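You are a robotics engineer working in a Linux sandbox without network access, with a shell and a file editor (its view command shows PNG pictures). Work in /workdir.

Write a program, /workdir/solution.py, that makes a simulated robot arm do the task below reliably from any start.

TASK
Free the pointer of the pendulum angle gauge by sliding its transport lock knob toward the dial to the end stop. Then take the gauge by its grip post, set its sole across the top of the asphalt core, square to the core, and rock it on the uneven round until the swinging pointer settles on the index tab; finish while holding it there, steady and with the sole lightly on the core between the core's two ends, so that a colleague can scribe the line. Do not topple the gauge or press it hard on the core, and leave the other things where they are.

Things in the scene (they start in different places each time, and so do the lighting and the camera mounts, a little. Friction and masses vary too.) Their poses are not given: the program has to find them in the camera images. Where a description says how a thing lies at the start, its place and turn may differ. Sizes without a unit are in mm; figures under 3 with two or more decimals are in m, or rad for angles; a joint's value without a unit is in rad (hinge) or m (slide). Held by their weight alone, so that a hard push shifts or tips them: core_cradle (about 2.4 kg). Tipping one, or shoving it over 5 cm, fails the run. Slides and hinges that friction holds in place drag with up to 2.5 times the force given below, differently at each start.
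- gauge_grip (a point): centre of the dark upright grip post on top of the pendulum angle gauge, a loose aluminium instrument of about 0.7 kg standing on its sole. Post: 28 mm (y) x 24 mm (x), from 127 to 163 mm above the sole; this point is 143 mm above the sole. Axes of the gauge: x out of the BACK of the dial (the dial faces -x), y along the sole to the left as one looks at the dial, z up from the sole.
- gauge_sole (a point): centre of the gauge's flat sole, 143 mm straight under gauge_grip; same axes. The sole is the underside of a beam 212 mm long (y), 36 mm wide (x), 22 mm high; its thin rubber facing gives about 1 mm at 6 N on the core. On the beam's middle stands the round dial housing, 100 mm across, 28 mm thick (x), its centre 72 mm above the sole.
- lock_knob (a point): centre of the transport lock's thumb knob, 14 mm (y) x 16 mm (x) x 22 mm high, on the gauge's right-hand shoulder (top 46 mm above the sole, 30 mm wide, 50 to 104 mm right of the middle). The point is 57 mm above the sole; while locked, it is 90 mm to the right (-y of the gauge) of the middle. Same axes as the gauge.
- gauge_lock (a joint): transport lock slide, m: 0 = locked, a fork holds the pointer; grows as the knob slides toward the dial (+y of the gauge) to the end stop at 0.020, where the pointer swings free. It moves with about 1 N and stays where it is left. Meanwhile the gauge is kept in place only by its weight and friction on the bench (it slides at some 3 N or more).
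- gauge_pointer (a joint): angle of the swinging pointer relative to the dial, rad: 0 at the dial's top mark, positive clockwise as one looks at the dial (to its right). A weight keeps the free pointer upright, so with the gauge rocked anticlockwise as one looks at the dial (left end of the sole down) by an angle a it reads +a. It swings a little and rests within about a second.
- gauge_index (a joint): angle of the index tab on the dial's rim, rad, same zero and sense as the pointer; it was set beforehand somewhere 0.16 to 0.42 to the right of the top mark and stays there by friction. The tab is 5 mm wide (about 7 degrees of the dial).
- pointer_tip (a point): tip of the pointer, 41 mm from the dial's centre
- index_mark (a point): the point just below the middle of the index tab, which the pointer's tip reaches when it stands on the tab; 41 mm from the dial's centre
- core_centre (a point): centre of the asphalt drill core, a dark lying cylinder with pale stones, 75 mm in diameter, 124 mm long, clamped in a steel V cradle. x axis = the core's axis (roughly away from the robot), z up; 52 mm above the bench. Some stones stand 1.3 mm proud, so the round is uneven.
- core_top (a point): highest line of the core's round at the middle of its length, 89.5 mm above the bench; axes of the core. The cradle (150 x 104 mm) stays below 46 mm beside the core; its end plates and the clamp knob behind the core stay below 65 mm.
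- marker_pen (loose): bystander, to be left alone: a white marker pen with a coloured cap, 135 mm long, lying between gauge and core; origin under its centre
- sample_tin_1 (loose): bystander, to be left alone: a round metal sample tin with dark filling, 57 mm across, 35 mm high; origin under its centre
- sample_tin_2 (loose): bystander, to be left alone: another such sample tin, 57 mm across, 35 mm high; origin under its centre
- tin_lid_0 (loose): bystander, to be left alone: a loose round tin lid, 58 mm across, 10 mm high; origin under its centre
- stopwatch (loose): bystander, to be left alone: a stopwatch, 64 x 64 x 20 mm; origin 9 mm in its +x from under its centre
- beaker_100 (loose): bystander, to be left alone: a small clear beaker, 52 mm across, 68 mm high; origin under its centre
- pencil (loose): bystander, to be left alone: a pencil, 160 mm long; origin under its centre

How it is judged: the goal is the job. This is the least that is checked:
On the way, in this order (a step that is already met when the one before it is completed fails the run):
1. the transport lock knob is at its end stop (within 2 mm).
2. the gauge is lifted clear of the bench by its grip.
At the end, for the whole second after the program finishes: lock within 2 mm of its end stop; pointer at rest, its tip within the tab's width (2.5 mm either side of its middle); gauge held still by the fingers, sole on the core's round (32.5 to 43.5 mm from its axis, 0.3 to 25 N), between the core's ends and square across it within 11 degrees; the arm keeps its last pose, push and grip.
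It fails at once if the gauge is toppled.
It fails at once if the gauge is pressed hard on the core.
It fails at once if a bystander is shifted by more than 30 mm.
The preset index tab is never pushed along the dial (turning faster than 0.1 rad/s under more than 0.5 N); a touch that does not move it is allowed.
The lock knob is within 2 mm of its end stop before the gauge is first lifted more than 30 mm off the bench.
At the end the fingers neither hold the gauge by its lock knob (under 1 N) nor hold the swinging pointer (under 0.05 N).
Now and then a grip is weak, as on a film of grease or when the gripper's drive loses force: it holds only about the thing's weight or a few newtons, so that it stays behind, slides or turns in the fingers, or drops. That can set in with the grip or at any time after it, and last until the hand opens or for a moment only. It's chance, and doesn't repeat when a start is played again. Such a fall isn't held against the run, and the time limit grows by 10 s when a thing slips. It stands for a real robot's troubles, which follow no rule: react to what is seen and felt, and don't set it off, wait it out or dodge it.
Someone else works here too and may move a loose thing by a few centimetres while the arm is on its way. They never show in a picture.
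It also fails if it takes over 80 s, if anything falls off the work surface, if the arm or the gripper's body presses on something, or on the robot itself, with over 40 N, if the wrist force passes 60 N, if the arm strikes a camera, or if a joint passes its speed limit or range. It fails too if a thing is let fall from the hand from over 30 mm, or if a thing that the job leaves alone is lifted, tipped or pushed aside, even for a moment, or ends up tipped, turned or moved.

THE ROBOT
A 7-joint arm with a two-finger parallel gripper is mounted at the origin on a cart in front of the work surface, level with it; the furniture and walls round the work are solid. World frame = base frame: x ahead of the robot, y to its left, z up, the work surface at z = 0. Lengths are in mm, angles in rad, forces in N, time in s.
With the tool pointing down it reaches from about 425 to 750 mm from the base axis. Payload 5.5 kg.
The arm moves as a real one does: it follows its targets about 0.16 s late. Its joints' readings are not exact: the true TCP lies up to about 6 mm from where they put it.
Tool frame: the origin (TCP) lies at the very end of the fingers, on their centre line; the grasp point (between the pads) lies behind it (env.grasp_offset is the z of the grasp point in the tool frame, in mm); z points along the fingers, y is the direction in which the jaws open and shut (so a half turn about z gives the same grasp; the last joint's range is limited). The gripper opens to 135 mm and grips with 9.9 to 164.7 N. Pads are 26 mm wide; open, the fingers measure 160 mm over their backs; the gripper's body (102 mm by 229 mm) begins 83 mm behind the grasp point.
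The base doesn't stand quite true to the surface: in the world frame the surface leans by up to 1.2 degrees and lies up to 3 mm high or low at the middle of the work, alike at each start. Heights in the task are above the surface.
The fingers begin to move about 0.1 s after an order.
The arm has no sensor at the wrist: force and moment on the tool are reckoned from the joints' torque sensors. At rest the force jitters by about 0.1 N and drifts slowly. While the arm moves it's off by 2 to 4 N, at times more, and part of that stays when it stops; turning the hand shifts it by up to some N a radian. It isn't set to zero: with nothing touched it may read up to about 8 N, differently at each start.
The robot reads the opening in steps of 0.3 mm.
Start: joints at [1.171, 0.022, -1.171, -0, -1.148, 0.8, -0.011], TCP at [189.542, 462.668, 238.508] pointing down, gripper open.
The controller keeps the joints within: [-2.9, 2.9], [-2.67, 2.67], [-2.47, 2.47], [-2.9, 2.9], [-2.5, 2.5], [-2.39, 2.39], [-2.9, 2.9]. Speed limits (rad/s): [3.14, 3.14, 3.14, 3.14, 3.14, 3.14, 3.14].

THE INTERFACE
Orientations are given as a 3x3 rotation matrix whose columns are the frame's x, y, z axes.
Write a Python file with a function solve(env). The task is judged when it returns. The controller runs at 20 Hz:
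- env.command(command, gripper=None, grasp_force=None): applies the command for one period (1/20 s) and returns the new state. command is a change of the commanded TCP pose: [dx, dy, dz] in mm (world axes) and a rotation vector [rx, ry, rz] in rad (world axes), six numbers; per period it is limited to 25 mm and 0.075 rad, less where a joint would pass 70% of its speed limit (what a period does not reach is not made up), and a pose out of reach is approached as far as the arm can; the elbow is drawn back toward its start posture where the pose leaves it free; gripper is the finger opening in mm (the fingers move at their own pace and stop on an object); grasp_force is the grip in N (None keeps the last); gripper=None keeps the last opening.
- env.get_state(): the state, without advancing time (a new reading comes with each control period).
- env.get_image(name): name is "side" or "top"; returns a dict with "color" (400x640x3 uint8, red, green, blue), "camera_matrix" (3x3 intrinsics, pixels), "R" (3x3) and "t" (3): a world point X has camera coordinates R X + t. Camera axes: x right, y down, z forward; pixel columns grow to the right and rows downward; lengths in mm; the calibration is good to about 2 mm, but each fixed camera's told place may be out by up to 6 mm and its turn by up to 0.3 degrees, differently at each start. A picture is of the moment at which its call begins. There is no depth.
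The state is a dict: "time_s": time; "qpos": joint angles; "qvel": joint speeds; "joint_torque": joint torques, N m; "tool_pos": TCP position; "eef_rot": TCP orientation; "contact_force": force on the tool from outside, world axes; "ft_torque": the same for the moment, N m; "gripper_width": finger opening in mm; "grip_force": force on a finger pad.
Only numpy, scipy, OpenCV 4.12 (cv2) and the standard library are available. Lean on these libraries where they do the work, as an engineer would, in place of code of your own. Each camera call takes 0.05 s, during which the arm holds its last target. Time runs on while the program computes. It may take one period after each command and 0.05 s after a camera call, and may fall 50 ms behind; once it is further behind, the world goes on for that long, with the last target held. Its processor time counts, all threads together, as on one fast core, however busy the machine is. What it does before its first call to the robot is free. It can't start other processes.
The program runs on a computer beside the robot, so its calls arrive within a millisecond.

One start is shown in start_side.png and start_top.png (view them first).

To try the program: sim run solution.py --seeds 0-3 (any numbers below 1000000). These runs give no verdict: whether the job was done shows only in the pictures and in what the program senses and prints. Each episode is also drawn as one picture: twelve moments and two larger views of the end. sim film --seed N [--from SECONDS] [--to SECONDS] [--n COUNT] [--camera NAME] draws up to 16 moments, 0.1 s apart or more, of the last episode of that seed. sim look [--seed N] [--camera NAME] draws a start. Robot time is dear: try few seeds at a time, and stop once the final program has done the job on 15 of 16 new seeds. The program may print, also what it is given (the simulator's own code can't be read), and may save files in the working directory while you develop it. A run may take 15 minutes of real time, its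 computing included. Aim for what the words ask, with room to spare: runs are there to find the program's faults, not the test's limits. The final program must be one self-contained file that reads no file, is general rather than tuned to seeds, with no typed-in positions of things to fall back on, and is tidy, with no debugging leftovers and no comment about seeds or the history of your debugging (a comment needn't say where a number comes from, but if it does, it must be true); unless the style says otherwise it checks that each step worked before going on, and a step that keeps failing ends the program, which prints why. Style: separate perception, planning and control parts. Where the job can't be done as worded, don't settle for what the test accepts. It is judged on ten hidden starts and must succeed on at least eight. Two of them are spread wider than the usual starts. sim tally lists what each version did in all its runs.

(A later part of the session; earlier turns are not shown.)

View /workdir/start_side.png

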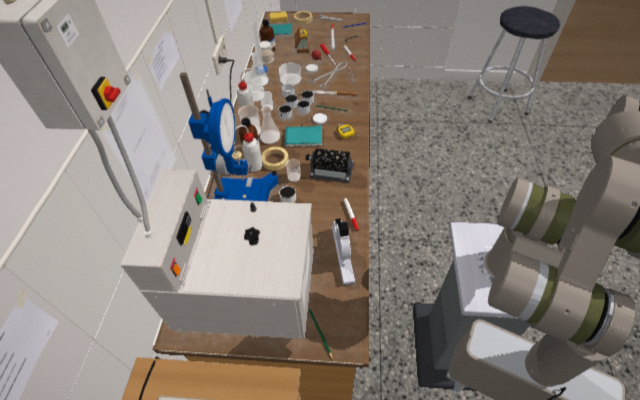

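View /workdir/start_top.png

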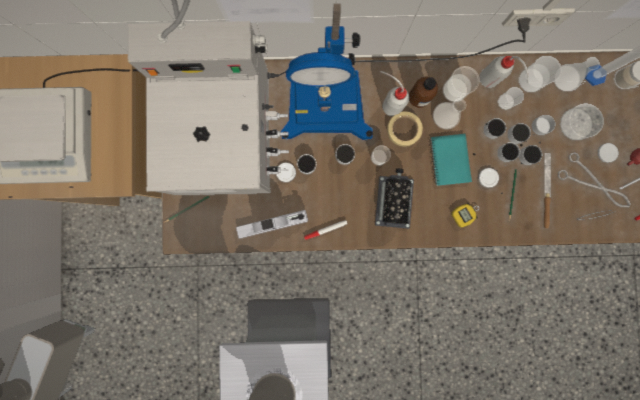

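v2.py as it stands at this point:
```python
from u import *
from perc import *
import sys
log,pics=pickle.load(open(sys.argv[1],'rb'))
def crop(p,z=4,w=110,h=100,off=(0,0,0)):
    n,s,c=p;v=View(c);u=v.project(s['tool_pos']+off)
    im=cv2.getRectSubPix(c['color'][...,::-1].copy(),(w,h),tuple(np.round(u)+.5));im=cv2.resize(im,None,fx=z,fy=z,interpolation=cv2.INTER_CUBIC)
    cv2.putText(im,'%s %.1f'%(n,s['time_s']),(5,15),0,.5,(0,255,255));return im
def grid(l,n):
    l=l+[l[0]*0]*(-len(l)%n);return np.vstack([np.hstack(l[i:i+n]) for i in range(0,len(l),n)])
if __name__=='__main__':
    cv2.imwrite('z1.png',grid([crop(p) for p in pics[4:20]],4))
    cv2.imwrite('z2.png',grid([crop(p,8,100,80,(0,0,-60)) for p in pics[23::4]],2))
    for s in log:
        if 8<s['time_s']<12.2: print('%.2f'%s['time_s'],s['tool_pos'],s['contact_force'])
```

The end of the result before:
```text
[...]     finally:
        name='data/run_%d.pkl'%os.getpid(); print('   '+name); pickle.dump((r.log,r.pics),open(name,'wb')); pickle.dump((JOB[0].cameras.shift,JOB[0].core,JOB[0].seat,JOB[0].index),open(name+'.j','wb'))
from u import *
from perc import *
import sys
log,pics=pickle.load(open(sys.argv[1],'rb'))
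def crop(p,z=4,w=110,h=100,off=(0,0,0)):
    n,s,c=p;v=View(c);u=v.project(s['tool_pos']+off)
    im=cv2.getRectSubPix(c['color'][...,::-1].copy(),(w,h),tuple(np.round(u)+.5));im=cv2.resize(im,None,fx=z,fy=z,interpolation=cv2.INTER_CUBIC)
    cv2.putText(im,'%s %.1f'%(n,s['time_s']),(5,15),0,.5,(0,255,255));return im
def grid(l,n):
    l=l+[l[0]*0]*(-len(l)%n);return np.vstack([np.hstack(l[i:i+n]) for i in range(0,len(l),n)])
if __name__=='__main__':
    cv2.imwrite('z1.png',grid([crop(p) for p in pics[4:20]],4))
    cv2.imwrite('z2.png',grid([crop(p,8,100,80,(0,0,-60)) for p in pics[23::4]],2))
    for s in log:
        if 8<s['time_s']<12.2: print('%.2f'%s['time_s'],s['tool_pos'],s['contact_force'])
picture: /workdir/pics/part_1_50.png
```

View /workdir/pics/part_1_50.png

```bash
cd /workdir && sed -n 999,1040p solution.py; python3 - data/run_2984.pkl <<E
from v2 import *
for s in log:
    if s['time_s']>4.5: print('%.2f'%s['time_s'],s['tool_pos'].round(1),np.round(s['contact_force'],1),np.round(s['ft_torque'],1))
print([(n,round(s['time_s'],2)) for n,s,c in pics])
E
```

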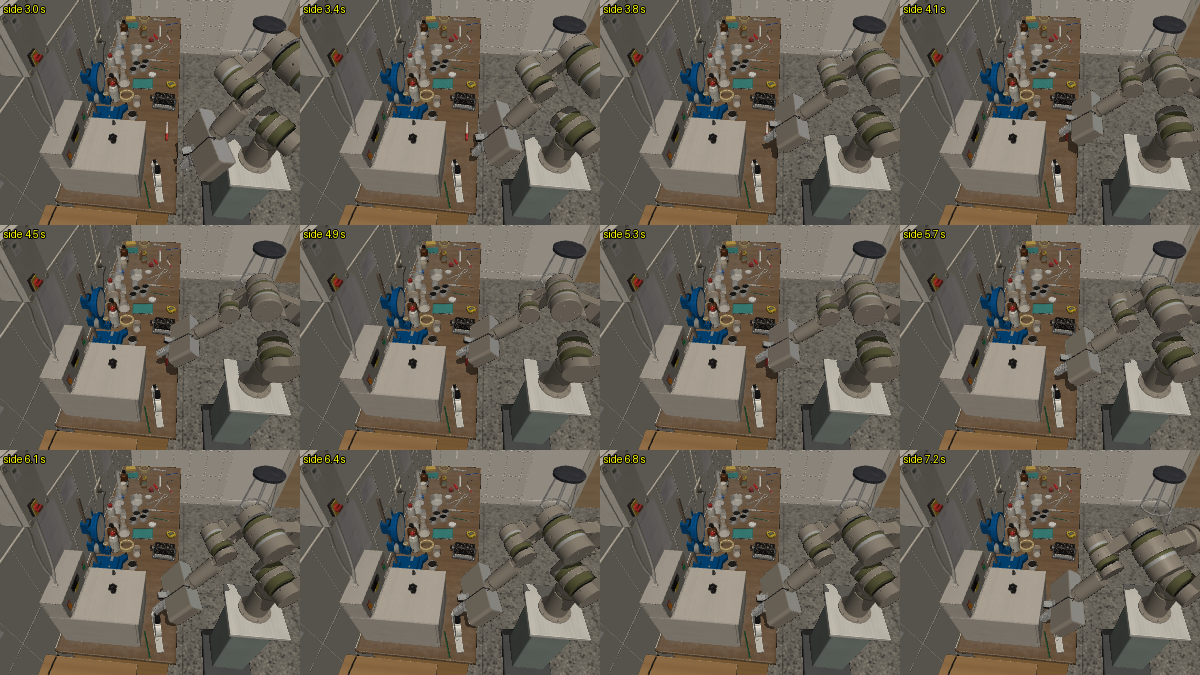

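```text
    def run(self):
        self.survey()
        for _ in range(4):
            try:
                if not self.unlocked:
                    self.unlock()
                self.pick_up()
                if self.index is None:
                    self.read_index()
                self.set_on_core()
                return
            except Regrip as reason:
                self.say(reason)
                self.let_go()
        raise Failure("the gauge cannot be brought to the core in a sound grip")


def solve(env):
    try:
        Job(env).run()
    except Failure as reason:
        print("Stopped:", reason)
4.55 [539.3 -10.  185.4] [3.1 6.1 0.3] [0.7 0.8 2.1]
4.60 [539.6  -9.9 185.5] [ 3.2  6.  -0.1] [0.7 0.8 2.1]
4.89 [540.1  -8.8 185.6] [3.6 6.1 0.4] [0.6 0.7 2.2]
4.94 [540.2  -8.8 185.6] [3.5 5.9 0.2] [0.6 0.7 2.1]
4.99 [540.2  -8.5 185.7] [ 3.   4.3 -0. ] [0.5 0.8 1.9]
5.04 [540.3  -5.9 185.8] [ 3.   3.6 -0. ] [0.5 0.9 1.7]
5.09 [540.4  -1.4 185.8] [2.2 5.4 0.7] [0.7 0.9 1.8]
5.14 [540.6   2.9 185.8] [ 2.7  4.9 -1.9] [0.9 1.3 1.9]
5.19 [541.3   7.7 186.8] [ 3.   3.8 -1.3] [0.8 1.2 1.5]
5.24 [541.5  13.9 187.6] [ 2.8  3.8 -0.6] [0.7 1.1 1.6]
5.29 [541.3  21.5 188. ] [1.9 3.9 0.4] [0.3 0.9 1.4]
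5.34 [541.   30.1 188.5] [ 2.8  4.6 -1.3] [0.8 1.1 1.8]
5.39 [540.8  39.5 189.1] [ 2.   5.2 -1.2] [0.9 1.2 1.7]
5.44 [540.6  49.5 189.8] [ 2.8  4.7 -0.2] [0.6 0.9 1.7]
5.49 [540.4  60.  190.5] [ 2.1  5.2 -0.1] [0.6 0.9 1.6]
5.54 [540.1  71.  191.3] [ 2.9  5.3 -0.6] [0.7 0.9 1.9]
5.59 [539.9  82.2 192.2] [1.2 4.7 0.1] [0.5 1.  1.3]
5.64 [539.7  93.6 193. ] [ 1.5  4.  -0.8] [0.6 1.1 1.3]
5.69 [539.4 105.  193.8] [ 2.3  5.  -1.1] [0.8 1.1 1.7]
5.74 [539.2 116.3 194.7] [ 2.   5.6 -1.9] [1.  1.2 1.7]
5.79 [539.  127.3 195.5] [ 2.6  5.7 -2. ] [1.  1.2 1.8]
5.84 [538.7 137.9 196.3] [ 2.2  4.8 -1. ] [0.7 1.  1.7]
5.89 [538.5 148.  197. ] [ 2.5  4.7 -0.4] [0.5 0.8 1.6]
5.94 [538.3 157.4 197.7] [ 2.1  4.8 -0.4] [0.6 0.9 1.5]
5.99 [538.  165.9 198.3] [1.9 4.5 0.3] [0.4 0.8 1.3]
6.04 [537.8 173.5 198.8] [ 2.8  4.1 -0.9] [0.6 0.9 1.4]
6.09 [537.4 179.7 199.1] [ 0.5  3.9 -0.9] [0.5 1.2 0.9]
6.14 [537.1 184.6 199.4] [1.6 4.8 0.6] [0.4 0.7 1.4]
6.19 [536.9 188.2 199.7] [1.3 4.9 1.6] [0.1 0.4 1.3]
6.24 [536.8 190.5 199.9] [2.2 4.9 0.1] [0.4 0.7 1.5]
6.29 [536.7 191.9 199.9] [2.6 4.6 0.1] [0.4 0.6 1.6]
6.34 [536.6 192.6 199.9] [ 3.2  4.5 -0.6] [0.5 0.7 1.7]
6.39 [536.5 192.9 199.9] [ 2.9  4.5 -0.6] [0.5 0.7 1.7]
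6.64 [536.4 193.3 200. ] [ 2.2  4.2 -0.5] [0.5 0.8 1.5]
6.69 [536.5 193.5 199.9] [ 2.   4.1 -0.5] [0.5 0.8 1.6]
6.74 [537.  194.1 199.8] [ 1.3  4.2 -0.8] [0.6 1.  1.5]
6.79 [538.5 195.4 199.8] [ 1.6  4.9 -0.6] [0.7 0.9 1.8]
6.84 [541.4 197.4 199.8] [ 1.1  4.7 -0.7] [0.7 1.  1.7]
6.89 [545.5 200.  199.9] [ 1.   5.3 -1.1] [0.8 1.1 1.7]
6.94 [550.7 203.4 200. ] [-0.4  4.7  0.3] [0.5 0.9 1.3]
6.99 [556.9 207.4 200.1] [1.2 3.  1.1] [0.1 0.6 1.2]
7.04 [563.9 211.9 200.2] [1.5 4.6 0.1] [0.5 0.7 1.6]
7.09 [571.5 216.9 200.3] [ 1.3  5.5 -0.3] [0.7 0.8 1.7]
7.14 [579.6 222.3 200.5] [ 2.   3.4 -0.4] [0.4 0.8 1.2]
7.19 [587.1 227.1 200.1] [-57.9 -16.2  40.4] [-3.6  6.9 -1.8]
[('top', 0.0), ('side', 0.05), ('top', 4.6), ('top', 4.65), ('top', 6.39)]
```

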